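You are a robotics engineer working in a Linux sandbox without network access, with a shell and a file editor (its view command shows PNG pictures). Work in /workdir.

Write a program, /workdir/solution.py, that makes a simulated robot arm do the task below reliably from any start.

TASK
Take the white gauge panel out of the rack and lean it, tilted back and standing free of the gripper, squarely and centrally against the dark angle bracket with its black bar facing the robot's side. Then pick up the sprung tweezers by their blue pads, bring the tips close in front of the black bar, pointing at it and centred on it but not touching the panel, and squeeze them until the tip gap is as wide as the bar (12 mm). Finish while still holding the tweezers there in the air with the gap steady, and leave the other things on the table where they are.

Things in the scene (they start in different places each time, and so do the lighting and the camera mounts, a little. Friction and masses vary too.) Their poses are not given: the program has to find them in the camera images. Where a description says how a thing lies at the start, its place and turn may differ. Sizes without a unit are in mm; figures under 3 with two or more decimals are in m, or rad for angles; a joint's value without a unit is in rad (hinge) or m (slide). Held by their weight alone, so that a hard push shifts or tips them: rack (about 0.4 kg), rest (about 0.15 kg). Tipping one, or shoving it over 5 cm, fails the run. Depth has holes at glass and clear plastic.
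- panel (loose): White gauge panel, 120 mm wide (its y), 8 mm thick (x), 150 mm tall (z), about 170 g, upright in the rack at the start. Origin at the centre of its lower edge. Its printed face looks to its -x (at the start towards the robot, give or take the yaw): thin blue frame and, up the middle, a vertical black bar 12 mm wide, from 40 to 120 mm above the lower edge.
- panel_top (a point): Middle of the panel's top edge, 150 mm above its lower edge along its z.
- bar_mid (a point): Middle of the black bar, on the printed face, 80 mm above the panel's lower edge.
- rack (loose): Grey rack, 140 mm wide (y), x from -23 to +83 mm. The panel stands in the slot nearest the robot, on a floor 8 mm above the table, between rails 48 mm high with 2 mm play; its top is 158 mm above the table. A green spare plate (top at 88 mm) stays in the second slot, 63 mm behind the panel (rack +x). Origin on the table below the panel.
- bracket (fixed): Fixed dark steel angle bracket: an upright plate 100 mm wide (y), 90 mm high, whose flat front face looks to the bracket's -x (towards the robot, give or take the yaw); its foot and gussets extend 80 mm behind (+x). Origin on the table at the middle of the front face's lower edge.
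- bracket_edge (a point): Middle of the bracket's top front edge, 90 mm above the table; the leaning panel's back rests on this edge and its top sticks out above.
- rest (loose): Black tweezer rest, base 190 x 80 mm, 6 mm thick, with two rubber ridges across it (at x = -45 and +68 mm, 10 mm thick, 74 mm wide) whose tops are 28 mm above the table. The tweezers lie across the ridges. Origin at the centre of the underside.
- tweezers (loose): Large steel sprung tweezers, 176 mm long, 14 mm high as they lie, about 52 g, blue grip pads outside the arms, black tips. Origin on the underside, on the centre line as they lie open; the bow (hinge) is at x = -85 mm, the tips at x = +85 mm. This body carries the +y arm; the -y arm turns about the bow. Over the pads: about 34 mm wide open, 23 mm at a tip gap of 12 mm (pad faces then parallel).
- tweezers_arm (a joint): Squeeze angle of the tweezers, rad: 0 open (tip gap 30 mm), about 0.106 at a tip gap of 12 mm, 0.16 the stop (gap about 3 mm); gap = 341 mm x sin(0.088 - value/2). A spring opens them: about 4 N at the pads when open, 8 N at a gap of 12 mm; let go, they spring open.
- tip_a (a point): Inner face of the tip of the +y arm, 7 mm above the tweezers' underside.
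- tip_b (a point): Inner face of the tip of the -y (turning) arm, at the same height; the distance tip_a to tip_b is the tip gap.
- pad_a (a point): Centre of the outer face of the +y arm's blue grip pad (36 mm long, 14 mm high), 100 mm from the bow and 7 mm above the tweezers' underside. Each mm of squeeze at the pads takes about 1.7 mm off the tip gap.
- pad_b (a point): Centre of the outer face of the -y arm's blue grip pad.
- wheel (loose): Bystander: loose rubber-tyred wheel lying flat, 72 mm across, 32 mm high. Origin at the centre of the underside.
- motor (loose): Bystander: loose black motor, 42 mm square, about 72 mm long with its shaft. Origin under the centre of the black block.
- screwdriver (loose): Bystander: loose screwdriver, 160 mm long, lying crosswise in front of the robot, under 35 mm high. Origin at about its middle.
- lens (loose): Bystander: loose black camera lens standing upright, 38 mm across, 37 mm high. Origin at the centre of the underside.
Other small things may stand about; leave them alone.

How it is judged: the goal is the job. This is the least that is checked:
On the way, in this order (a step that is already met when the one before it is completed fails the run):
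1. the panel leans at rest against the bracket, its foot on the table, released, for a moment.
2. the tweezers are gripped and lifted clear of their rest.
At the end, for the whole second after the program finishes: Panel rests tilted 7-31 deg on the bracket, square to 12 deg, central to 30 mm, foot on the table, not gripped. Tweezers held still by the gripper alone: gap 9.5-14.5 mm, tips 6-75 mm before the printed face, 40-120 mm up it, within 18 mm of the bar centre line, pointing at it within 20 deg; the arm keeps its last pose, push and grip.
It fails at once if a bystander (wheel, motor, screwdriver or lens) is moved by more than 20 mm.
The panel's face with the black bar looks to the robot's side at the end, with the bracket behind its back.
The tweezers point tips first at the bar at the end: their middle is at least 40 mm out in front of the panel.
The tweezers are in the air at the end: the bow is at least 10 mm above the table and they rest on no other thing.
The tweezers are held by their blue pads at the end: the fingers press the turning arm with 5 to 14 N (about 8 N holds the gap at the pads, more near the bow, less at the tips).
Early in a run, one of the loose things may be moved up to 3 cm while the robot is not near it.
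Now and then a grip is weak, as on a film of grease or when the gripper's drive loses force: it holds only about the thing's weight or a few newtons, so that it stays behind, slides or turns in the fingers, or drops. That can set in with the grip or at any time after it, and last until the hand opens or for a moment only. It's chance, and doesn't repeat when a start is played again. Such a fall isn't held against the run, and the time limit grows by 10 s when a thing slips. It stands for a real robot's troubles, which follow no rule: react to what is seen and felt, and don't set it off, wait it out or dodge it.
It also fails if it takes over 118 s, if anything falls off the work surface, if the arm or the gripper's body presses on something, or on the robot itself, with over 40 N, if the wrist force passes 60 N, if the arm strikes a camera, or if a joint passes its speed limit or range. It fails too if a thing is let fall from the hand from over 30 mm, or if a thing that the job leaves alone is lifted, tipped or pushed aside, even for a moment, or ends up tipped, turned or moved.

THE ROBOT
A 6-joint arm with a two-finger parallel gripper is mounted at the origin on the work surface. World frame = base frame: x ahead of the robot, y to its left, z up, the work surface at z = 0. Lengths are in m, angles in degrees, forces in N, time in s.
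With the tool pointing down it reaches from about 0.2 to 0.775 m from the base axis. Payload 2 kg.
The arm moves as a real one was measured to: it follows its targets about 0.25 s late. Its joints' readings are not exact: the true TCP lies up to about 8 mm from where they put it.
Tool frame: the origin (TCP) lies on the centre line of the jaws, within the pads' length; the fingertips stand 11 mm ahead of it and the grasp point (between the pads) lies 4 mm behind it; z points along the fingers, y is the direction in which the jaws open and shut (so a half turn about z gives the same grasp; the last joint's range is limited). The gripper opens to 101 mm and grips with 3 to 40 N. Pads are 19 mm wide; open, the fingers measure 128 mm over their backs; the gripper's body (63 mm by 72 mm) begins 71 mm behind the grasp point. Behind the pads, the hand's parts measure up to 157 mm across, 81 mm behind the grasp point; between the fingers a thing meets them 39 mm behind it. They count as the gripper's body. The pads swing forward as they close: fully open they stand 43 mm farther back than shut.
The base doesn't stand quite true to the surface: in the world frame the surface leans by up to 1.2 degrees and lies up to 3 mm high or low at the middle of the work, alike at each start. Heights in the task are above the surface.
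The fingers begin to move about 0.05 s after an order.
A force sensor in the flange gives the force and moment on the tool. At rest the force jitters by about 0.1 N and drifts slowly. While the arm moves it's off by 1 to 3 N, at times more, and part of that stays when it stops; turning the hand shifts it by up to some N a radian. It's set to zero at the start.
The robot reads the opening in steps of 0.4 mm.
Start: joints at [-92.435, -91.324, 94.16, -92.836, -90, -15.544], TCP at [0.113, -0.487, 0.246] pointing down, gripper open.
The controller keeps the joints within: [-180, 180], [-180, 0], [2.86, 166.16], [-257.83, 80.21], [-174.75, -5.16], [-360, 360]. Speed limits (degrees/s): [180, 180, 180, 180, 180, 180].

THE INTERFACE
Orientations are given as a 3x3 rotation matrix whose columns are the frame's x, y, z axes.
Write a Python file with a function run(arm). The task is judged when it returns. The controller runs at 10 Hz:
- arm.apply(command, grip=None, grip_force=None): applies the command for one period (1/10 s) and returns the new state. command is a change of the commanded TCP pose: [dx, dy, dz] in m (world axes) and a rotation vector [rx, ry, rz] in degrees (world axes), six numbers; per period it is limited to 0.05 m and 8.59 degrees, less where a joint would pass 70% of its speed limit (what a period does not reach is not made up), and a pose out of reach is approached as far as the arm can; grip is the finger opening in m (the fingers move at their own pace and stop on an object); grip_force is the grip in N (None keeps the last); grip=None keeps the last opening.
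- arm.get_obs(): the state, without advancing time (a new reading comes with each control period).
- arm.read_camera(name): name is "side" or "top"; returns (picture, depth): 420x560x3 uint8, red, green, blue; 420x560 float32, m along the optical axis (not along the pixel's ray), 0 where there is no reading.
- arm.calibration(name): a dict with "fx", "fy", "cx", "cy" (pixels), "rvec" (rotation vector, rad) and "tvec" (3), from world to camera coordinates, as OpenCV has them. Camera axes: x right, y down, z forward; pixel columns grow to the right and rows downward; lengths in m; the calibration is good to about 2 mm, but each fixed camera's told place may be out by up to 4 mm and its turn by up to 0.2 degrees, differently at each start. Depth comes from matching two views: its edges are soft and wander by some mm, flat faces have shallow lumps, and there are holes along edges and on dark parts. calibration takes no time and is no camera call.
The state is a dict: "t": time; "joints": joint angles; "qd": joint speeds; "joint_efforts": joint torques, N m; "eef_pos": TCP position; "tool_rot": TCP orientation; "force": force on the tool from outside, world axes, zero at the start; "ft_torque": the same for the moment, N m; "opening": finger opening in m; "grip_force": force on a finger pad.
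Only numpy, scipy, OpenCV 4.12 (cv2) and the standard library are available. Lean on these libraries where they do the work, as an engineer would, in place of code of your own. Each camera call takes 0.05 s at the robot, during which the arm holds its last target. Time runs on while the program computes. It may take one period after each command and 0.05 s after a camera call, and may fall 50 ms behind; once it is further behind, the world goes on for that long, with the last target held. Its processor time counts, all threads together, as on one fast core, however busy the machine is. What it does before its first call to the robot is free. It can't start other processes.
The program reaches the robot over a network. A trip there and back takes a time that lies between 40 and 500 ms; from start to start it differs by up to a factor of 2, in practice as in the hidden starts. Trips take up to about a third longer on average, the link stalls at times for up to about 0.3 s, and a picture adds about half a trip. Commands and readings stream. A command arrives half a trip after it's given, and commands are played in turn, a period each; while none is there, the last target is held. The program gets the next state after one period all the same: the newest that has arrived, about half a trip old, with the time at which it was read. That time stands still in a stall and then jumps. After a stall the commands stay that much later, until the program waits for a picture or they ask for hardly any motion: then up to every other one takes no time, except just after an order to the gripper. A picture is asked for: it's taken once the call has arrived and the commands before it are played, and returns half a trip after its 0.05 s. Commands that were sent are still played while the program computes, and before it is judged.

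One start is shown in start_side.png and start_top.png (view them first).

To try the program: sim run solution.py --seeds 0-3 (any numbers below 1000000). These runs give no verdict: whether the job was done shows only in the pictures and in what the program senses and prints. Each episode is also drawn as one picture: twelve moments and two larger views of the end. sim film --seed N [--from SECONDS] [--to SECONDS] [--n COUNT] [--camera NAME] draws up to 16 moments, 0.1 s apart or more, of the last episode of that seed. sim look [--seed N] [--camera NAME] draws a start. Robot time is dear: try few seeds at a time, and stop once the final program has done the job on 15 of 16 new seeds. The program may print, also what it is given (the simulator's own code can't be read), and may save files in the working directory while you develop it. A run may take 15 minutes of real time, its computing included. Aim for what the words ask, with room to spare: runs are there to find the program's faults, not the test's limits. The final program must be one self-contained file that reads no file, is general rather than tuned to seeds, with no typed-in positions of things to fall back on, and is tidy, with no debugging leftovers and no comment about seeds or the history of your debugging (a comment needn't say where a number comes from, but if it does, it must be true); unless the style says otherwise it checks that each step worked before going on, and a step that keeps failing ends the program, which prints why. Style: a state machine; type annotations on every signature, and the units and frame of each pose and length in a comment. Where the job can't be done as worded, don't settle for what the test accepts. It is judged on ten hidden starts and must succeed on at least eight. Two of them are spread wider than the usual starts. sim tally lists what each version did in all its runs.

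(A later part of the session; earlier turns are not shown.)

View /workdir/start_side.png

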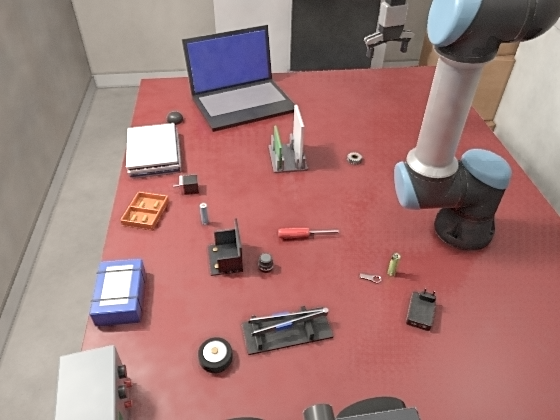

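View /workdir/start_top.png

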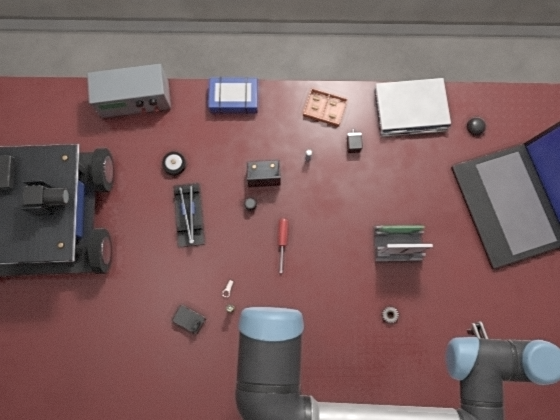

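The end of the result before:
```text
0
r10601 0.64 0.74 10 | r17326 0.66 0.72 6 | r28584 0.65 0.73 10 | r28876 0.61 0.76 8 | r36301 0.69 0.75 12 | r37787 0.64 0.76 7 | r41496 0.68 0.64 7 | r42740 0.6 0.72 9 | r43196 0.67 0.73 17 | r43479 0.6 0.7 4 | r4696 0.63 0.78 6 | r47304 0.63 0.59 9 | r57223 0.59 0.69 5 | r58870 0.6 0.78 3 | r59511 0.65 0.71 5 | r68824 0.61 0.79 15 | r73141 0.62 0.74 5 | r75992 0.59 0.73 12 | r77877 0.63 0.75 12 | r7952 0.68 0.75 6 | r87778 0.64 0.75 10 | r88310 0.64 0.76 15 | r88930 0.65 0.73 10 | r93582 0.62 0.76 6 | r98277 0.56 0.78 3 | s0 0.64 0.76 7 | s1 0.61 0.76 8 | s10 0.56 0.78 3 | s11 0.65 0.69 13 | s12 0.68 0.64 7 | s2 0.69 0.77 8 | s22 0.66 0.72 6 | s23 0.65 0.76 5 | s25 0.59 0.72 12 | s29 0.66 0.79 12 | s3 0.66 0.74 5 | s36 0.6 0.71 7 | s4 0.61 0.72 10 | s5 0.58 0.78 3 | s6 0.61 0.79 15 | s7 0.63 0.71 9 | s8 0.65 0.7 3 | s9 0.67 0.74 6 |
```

```bash
cd /workdir; sim run solution.py --seeds 2000-2007
```

```text
seed 2000: ran (43.23 s, 0.26 s of it while the program computed)
  peaks (forces smoothed over 0.04 s; joint_speed as a share of its limit): {'wrist_N': 20.82, 'joint_speed': 0.31}
  printed:
    [ 21.7 s] panel leans: tilt 14.5 deg, skew 0.4 deg, -4 mm off centre
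    [ 41.6 s] tweezers in place: pads 23.0 mm apart at 7.7 N, tips 0.8 mm and 0.0 deg off their aim
    [ 41.6 s] done
seed 2001: ran (44.83 s, 0.33 s of it while the program computed)
  peaks (forces smoothed over 0.04 s; joint_speed as a share of its limit): {'wrist_N': 21.3, 'joint_speed': 0.52}
  printed:
    [ 22.7 s] panel leans: tilt 13.7 deg, skew 1.5 deg, -8 mm off centre
    [ 43.0 s] tweezers in place: pads 23.0 mm apart at 7.9 N, tips 2.8 mm and 1.1 deg off their aim
    [ 43.0 s] done
seed 2002: ran (45.35 s, 0.31 s of it while the program computed)
  peaks (forces smoothed over 0.04 s; joint_speed as a share of its limit): {'wrist_N': 19.0, 'joint_speed': 0.39}
  printed:
    [ 22.9 s] panel leans: tilt 16.4 deg, skew -0.4 deg, -1 mm off centre
    [ 43.5 s] tweezers in place: pads 23.0 mm apart at 7.9 N, tips 1.8 mm and 0.8 deg off their aim
    [ 43.5 s] done
seed 2003: ran (41.98 s, 0.32 s of it while the program computed)
  peaks (forces smoothed over 0.04 s; joint_speed as a share of its limit): {'wrist_N': 20.89, 'joint_speed': 0.44}
  printed:
    [ 21.4 s] panel leans: tilt 14.5 deg, skew -0.0 deg, -9 mm off centre
    [ 40.4 s] tweezers in place: pads 23.0 mm apart at 7.9 N, tips 1.3 mm and 0.4 deg off their aim
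    [ 40.4 s] done
seed 2004: ran (46.7 s, 0.21 s of it while the program computed)
  peaks (forces smoothed over 0.04 s; joint_speed as a share of its limit): {'wrist_N': 19.75, 'joint_speed': 0.47}
  printed:
    [ 23.5 s] panel leans: tilt 16.0 deg, skew 0.8 deg, -4 mm off centre
    [ 45.0 s] tweezers in place: pads 23.0 mm apart at 8.0 N, tips 1.6 mm and 0.7 deg off their aim
    [ 45.0 s] done
seed 2005: ran (47.18 s, 0.32 s of it while the program computed)
  peaks (forces smoothed over 0.04 s; joint_speed as a share of its limit): {'wrist_N': 17.33, 'joint_speed': 0.54}
  printed:
    [ 23.8 s] panel leans: tilt 14.9 deg, skew 0.8 deg, 7 mm off centre
    [ 45.5 s] tweezers in place: pads 23.0 mm apart at 7.9 N, tips 0.7 mm and 0.4 deg off their aim
    [ 45.5 s] done
seed 2006: ran (50.63 s, 0.33 s of it while the program computed)
  peaks (forces smoothed over 0.04 s; joint_speed as a share of its limit): {'wrist_N': 21.41, 'joint_speed': 0.32}
  printed:
    [ 25.7 s] panel leans: tilt 14.1 deg, skew 0.4 deg, -8 mm off centre
    [ 48.8 s] tweezers in place: pads 23.0 mm apart at 7.8 N, tips 2.7 mm and 1.5 deg off their aim
    [ 48.8 s] done
seed 2007: ran (49.81 s, 0.24 s of it while the program computed)
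  peaks (forces smoothed over 0.04 s; joint_speed as a share of its limit): {'wrist_N': 18.32, 'joint_speed': 0.56}
  printed:
    [ 24.5 s] panel leans: tilt 15.6 deg, skew 1.2 deg, 2 mm off centre
    [ 48.0 s] tweezers in place: pads 23.0 mm apart at 7.9 N, tips 2.1 mm and 0.4 deg off their aim
    [ 48.0 s] done
seed 2000 drawn, picture: /workdir/pics/film_63_2000.png
seed 2001 drawn, picture: /workdir/pics/film_63_2001.png
seed 2002 drawn, picture: /workdir/pics/film_63_2002.png
seed 2003 drawn, picture: /workdir/pics/film_63_2003.png
seed 2004 drawn, picture: /workdir/pics/film_63_2004.png
seed 2005 drawn, picture: /workdir/pics/film_63_2005.png
seed 2006 drawn, picture: /workdir/pics/film_63_2006.png
seed 2007 drawn, picture: /workdir/pics/film_63_2007.png
8 run
```

```bash
cd /workdir; sim run solution.py --seeds 2008-2015 | grep -v drawn; sim tally | tail -3; python3 - <<'E'
import cv2,glob,numpy as np
for j,rng in enumerate((range(2000,2008),range(2008,2016))):
    T=[]
    for s in rng:
        im=cv2.imread(sorted(glob.glob(f'pics/film_*_{s}.png'))[-1])[675:]
        t=np.hstack([im[60:330,150:400],im[130:400,740:1000]]);t=cv2.resize(t,None,fx=1.8,fy=1.8,interpolation=cv2.INTER_CUBIC);cv2.putText(t,str(s),(5,25),0,.8,(0,255,255),2);T.append(t)
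    cv2.imwrite(f'pics/end{j}.png',np.vstack([np.hstack(T[i:i+2]) for i in range(0,8,2)]))
E
```

View /workdir/pics/end0.png

View /workdir/pics/end1.png

```text
seed 2008: ran (45.47 s, 0.3 s of it while the program computed)
  peaks (forces smoothed over 0.04 s; joint_speed as a share of its limit): {'wrist_N': 19.08, 'joint_speed': 0.45}
  printed:
    [ 23.4 s] panel leans: tilt 16.0 deg, skew -0.0 deg, -3 mm off centre
    [ 43.6 s] tweezers in place: pads 23.0 mm apart at 7.8 N, tips 0.8 mm and 0.4 deg off their aim
    [ 43.6 s] done
seed 2009: ran (47.83 s, 0.35 s of it while the program computed)
  peaks (forces smoothed over 0.04 s; joint_speed as a share of its limit): {'wrist_N': 18.36, 'joint_speed': 0.51}
  printed:
    [ 24.0 s] panel leans: tilt 16.4 deg, skew 1.2 deg, -3 mm off centre
    [ 46.0 s] tweezers in place: pads 23.0 mm apart at 8.0 N, tips 4.6 mm and 1.5 deg off their aim
    [ 46.0 s] done
seed 2010: ran (49.79 s, 0.32 s of it while the program computed)
  peaks (forces smoothed over 0.04 s; joint_speed as a share of its limit): {'wrist_N': 25.95, 'joint_speed': 0.4}
  printed:
    [ 26.9 s] panel leans: tilt 16.4 deg, skew 0.4 deg, -2 mm off centre
    [ 48.1 s] tweezers in place: pads 23.0 mm apart at 7.8 N, tips 1.2 mm and 0.7 deg off their aim
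    [ 48.1 s] done
seed 2011: ran (47.91 s, 0.31 s of it while the program computed)
  peaks (forces smoothed over 0.04 s; joint_speed as a share of its limit): {'wrist_N': 20.8, 'joint_speed': 0.37}
  printed:
    [ 24.1 s] panel leans: tilt 15.2 deg, skew 1.2 deg, -3 mm off centre
    [ 46.1 s] tweezers in place: pads 23.0 mm apart at 8.0 N, tips 0.7 mm and 0.4 deg off their aim
    [ 46.1 s] done
seed 2012: ran (80.23 s, 0.33 s of it while the program computed)
  peaks (forces smoothed over 0.04 s; joint_speed as a share of its limit): {'wrist_N': 20.13, 'joint_speed': 0.33}
  printed:
    [ 12.1 s] LEAN_PANEL failed: the panel is no longer between the fingers
    [ 32.5 s] LIFT_PANEL failed: the grip is weak: 4.1 N, and the panel slid 24 mm
    [ 56.3 s] panel leans: tilt 14.9 deg, skew 1.2 deg, -6 mm off centre
    [ 78.4 s] tweezers in place: pads 23.0 mm apart at 8.0 N, tips 2.5 mm and 0.4 deg off their aim
    [ 78.4 s] done
seed 2013: ran (25.65 s, 0.72 s of it while the program computed)
  peaks (forces smoothed over 0.04 s; joint_speed as a share of its limit): {'wrist_N': 0.65, 'joint_speed': 0.19}
  printed:
    [  0.0 s] FIND_PANEL failed: no standing panel to be seen; lying flat, it is wider than the jaws open
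    [  7.4 s] FIND_PANEL failed: no standing panel to be seen; lying flat, it is wider than the jaws open
    [ 14.8 s] FIND_PANEL failed: no standing panel to be seen; lying flat, it is wider than the jaws open
    [ 22.3 s] FIND_PANEL failed: no standing panel to be seen; lying flat, it is wider than the jaws open
    [ 22.3 s] giving up, as FIND_PANEL keeps failing
seed 2014: ran (50.39 s, 0.2 s of it while the program computed)
  peaks (forces smoothed over 0.04 s; joint_speed as a share of its limit): {'wrist_N': 11.77, 'joint_speed': 0.45}
  printed:
    [ 25.2 s] panel leans: tilt 16.7 deg, skew 0.8 deg, -3 mm off centre
    [ 48.5 s] tweezers in place: pads 23.0 mm apart at 8.1 N, tips 4.8 mm and 0.4 deg off their aim
    [ 48.5 s] done
seed 2015: ran (49.74 s, 0.25 s of it while the program computed)
  peaks (forces smoothed over 0.04 s; joint_speed as a share of its limit): {'wrist_N': 20.38, 'joint_speed': 0.27}
  printed:
    [ 25.6 s] panel leans: tilt 14.9 deg, skew 0.4 deg, -4 mm off centre
    [ 47.9 s] tweezers in place: pads 23.0 mm apart at 8.0 N, tips 2.9 mm and 1.1 deg off their aim
    [ 47.9 s] done
8 run
version 9, dev/wrap.py: 4 runs, on seeds 114-117; peak wrist force 20 N, highest fall 150 mm, largest shift of a thing to be left alone 0 mm
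version 10, dev/wrap.py: 6 runs, on seeds 6,10,12,22,118-119; peak wrist force 21 N, highest fall 1 mm, largest shift of a thing to be left alone 0 mm
version 11, solution.py as it stands: 16 runs, on seeds 2000-2015; peak wrist force 26 N, highest fall 0 mm, largest shift of a thing to be left alone 2 mm
```

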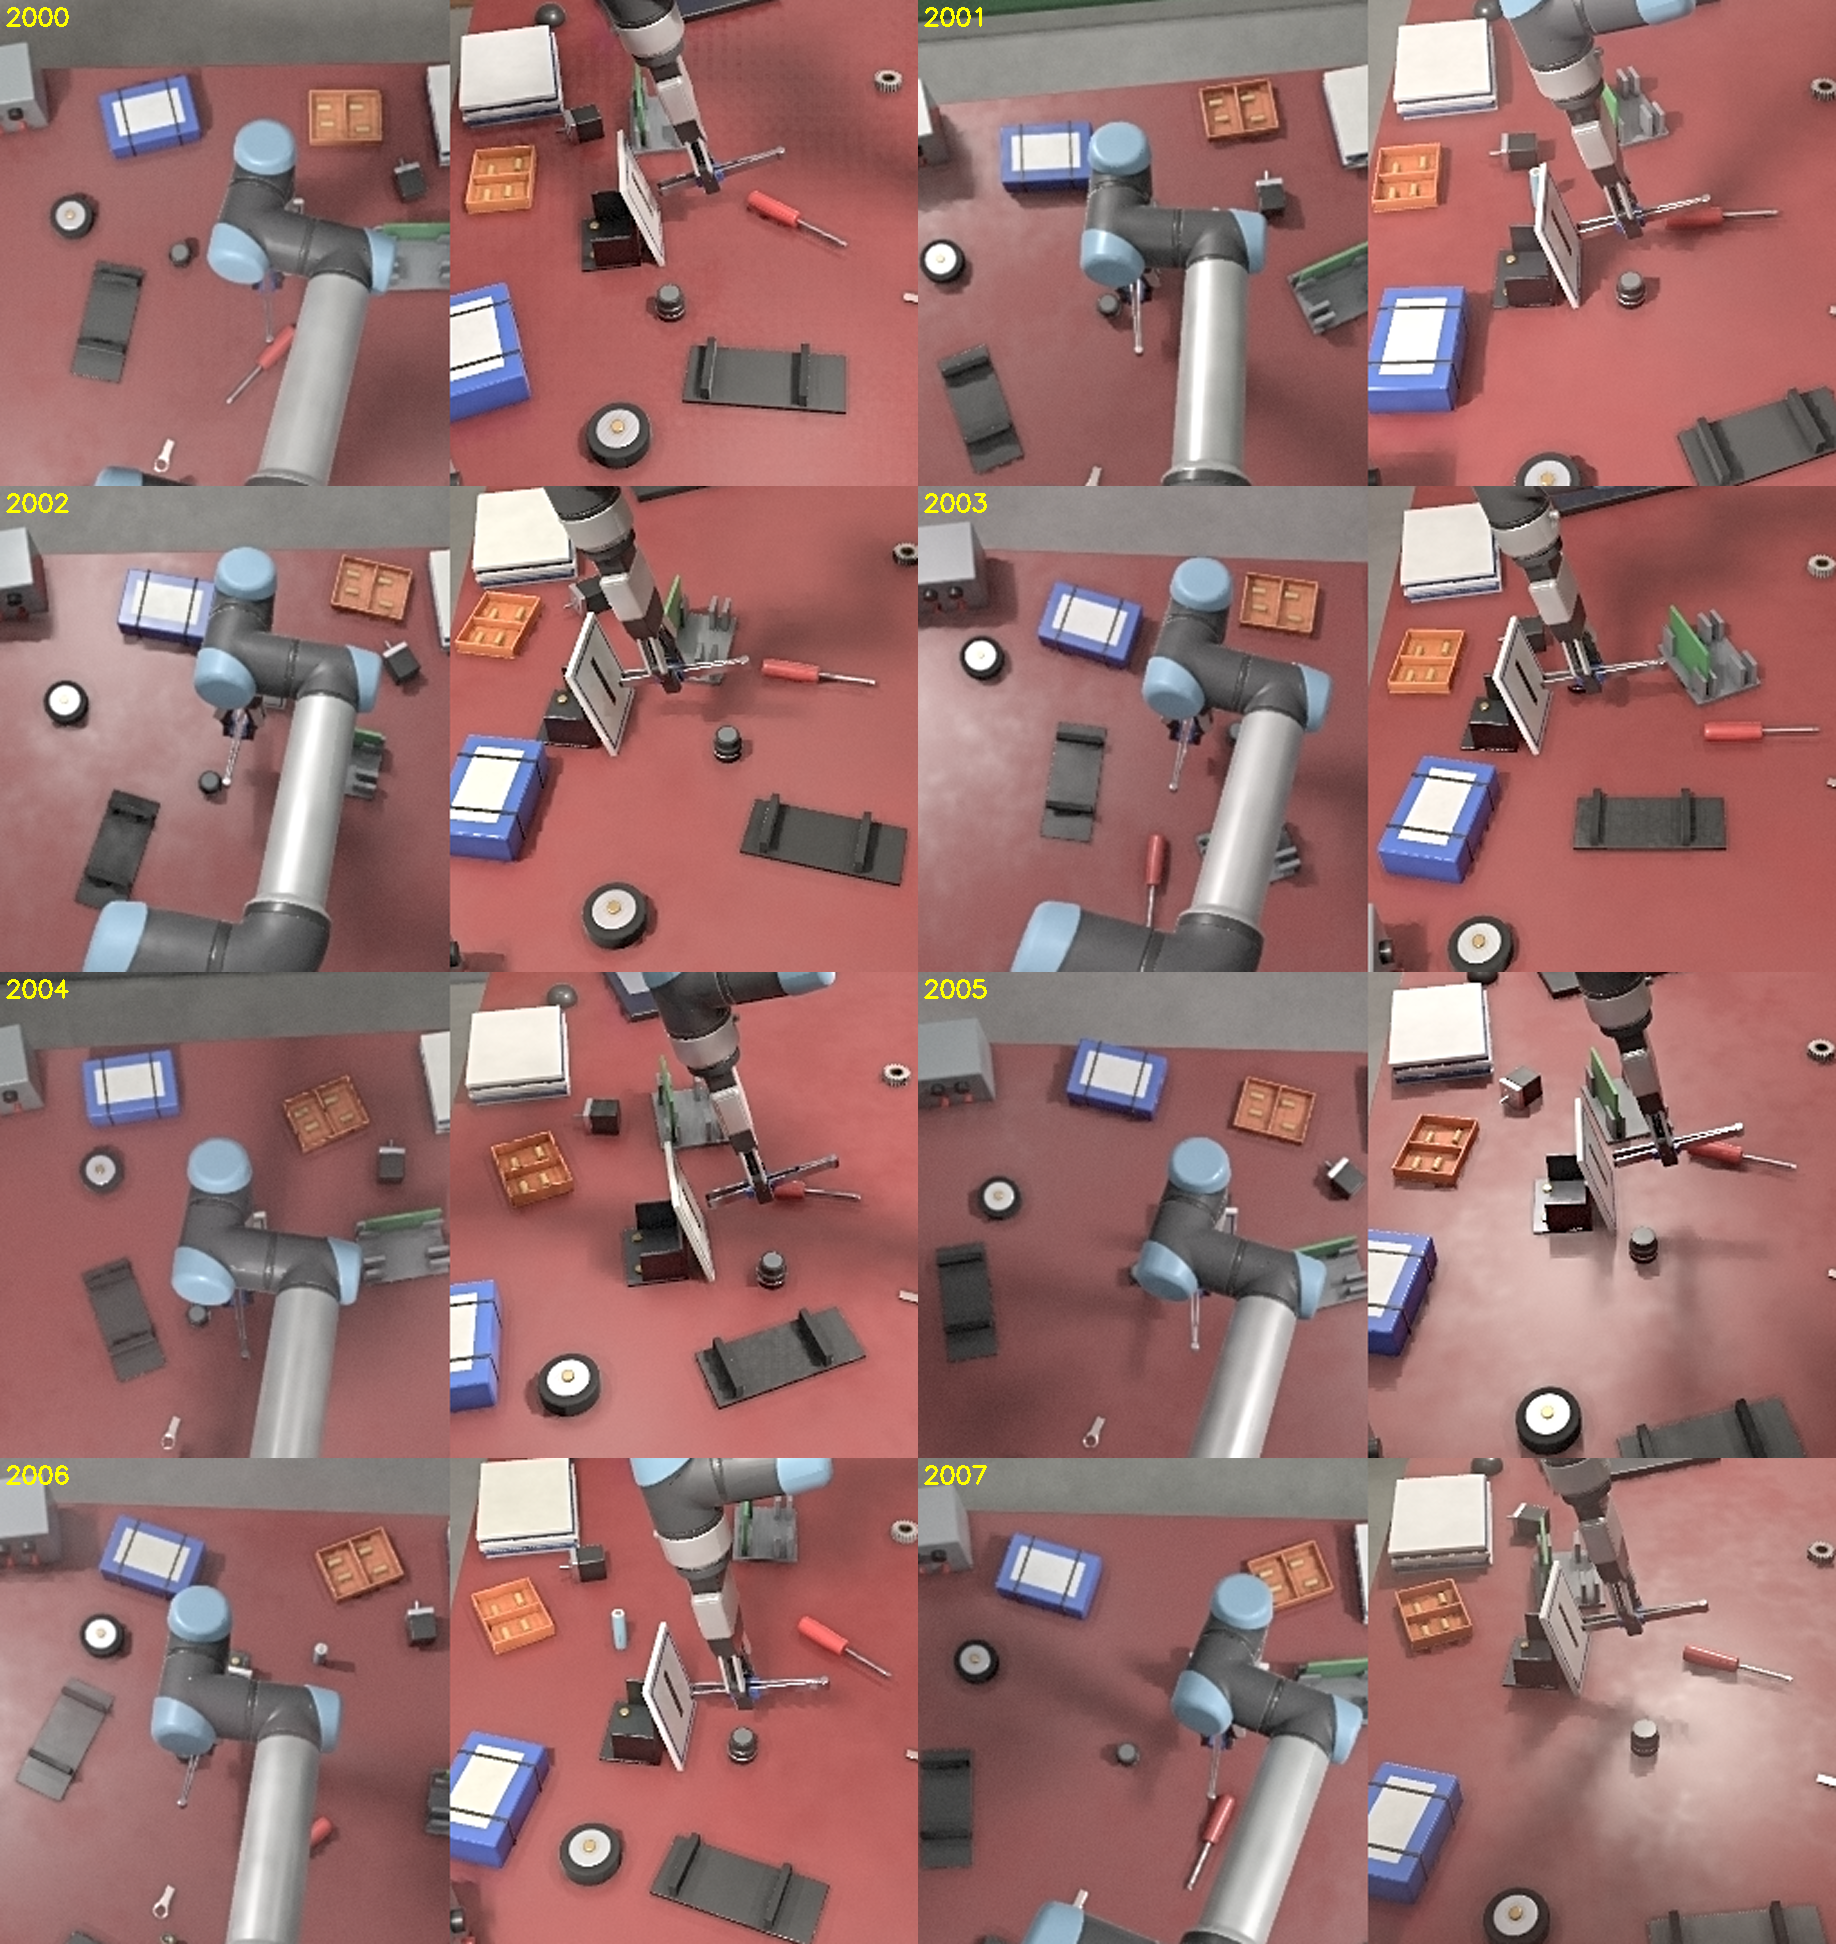

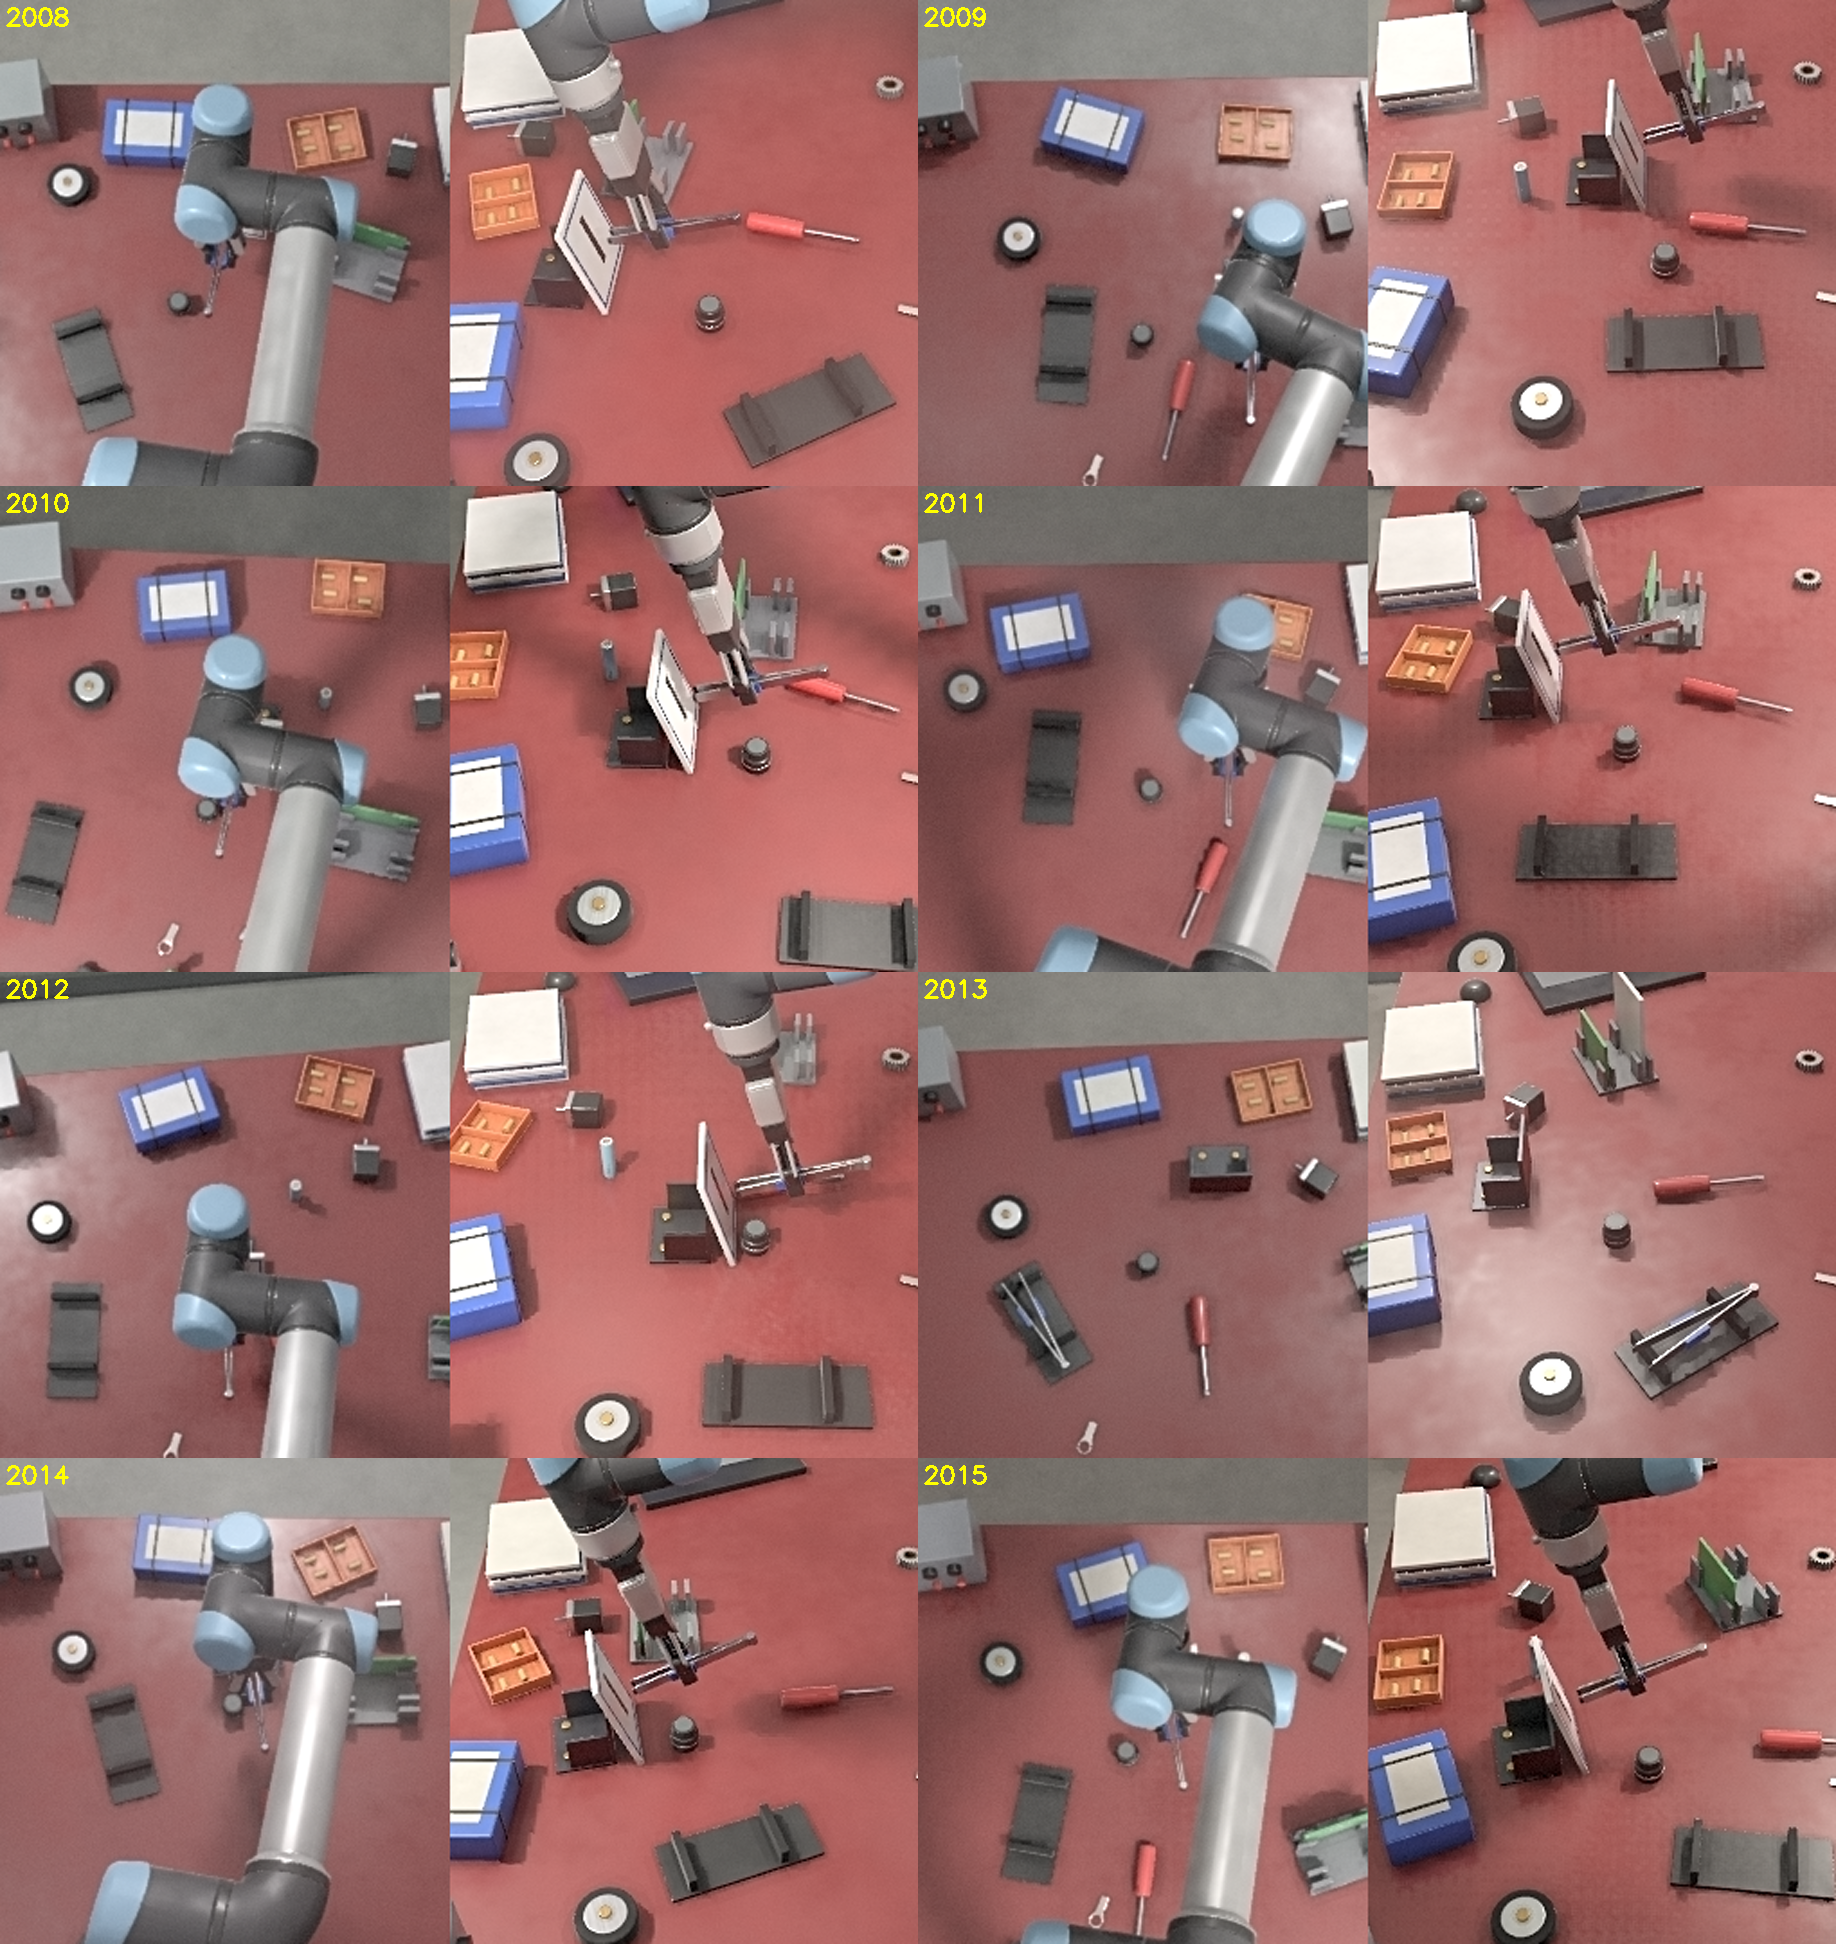

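```bash
cd /workdir; a=$(sim look --seed 2013 --camera top | awk '{print $2}'); b=$(sim look --seed 2013 --camera side | awk '{print $2}'); python3 - $a $b <<'E'
import cv2,sys,numpy as np
t,s=cv2.imread(sys.argv[1]),cv2.imread(sys.argv[2])
f=lambda x:cv2.resize(x,None,fx=5,fy=5,interpolation=cv2.INTER_CUBIC)
cv2.imwrite('pics/show.png',np.hstack([f(t[160:290,340:480]),f(s[80:210,220:360])]))
E
sim film --seed 2012 --from 7 --to 56 --n 16 --camera side; rm -rf __pycache__; md5sum solution.py; grep -n -i -E "seed|debug|DBG" solution.py
```

View /workdir/pics/show.png

```bash
cd /workdir; cp $(ls -t pics/part_*2012*.png | head -1) pics/a.png
```

View /workdir/pics/a.png

```text
picture: /workdir/pics/part_1_2012.png
2c79304c4fc7f417589ea927964df710  solution.py
```

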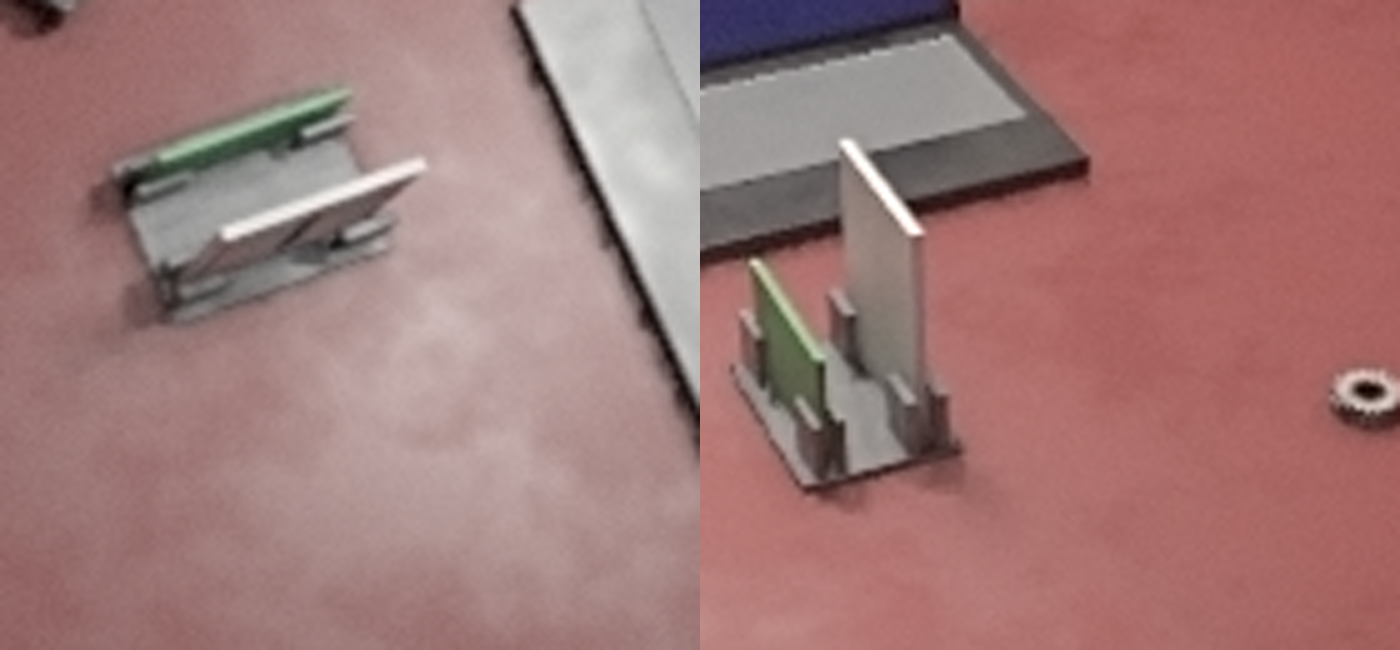

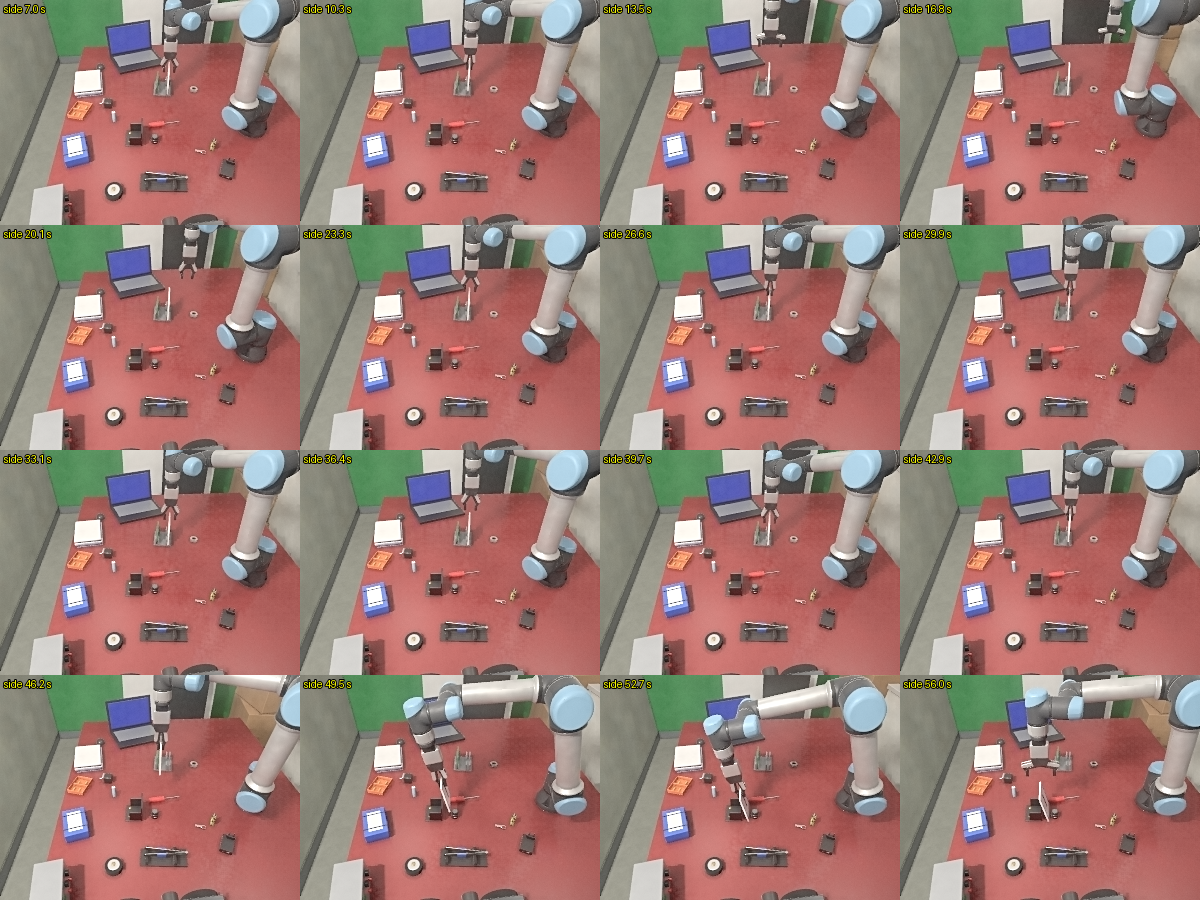

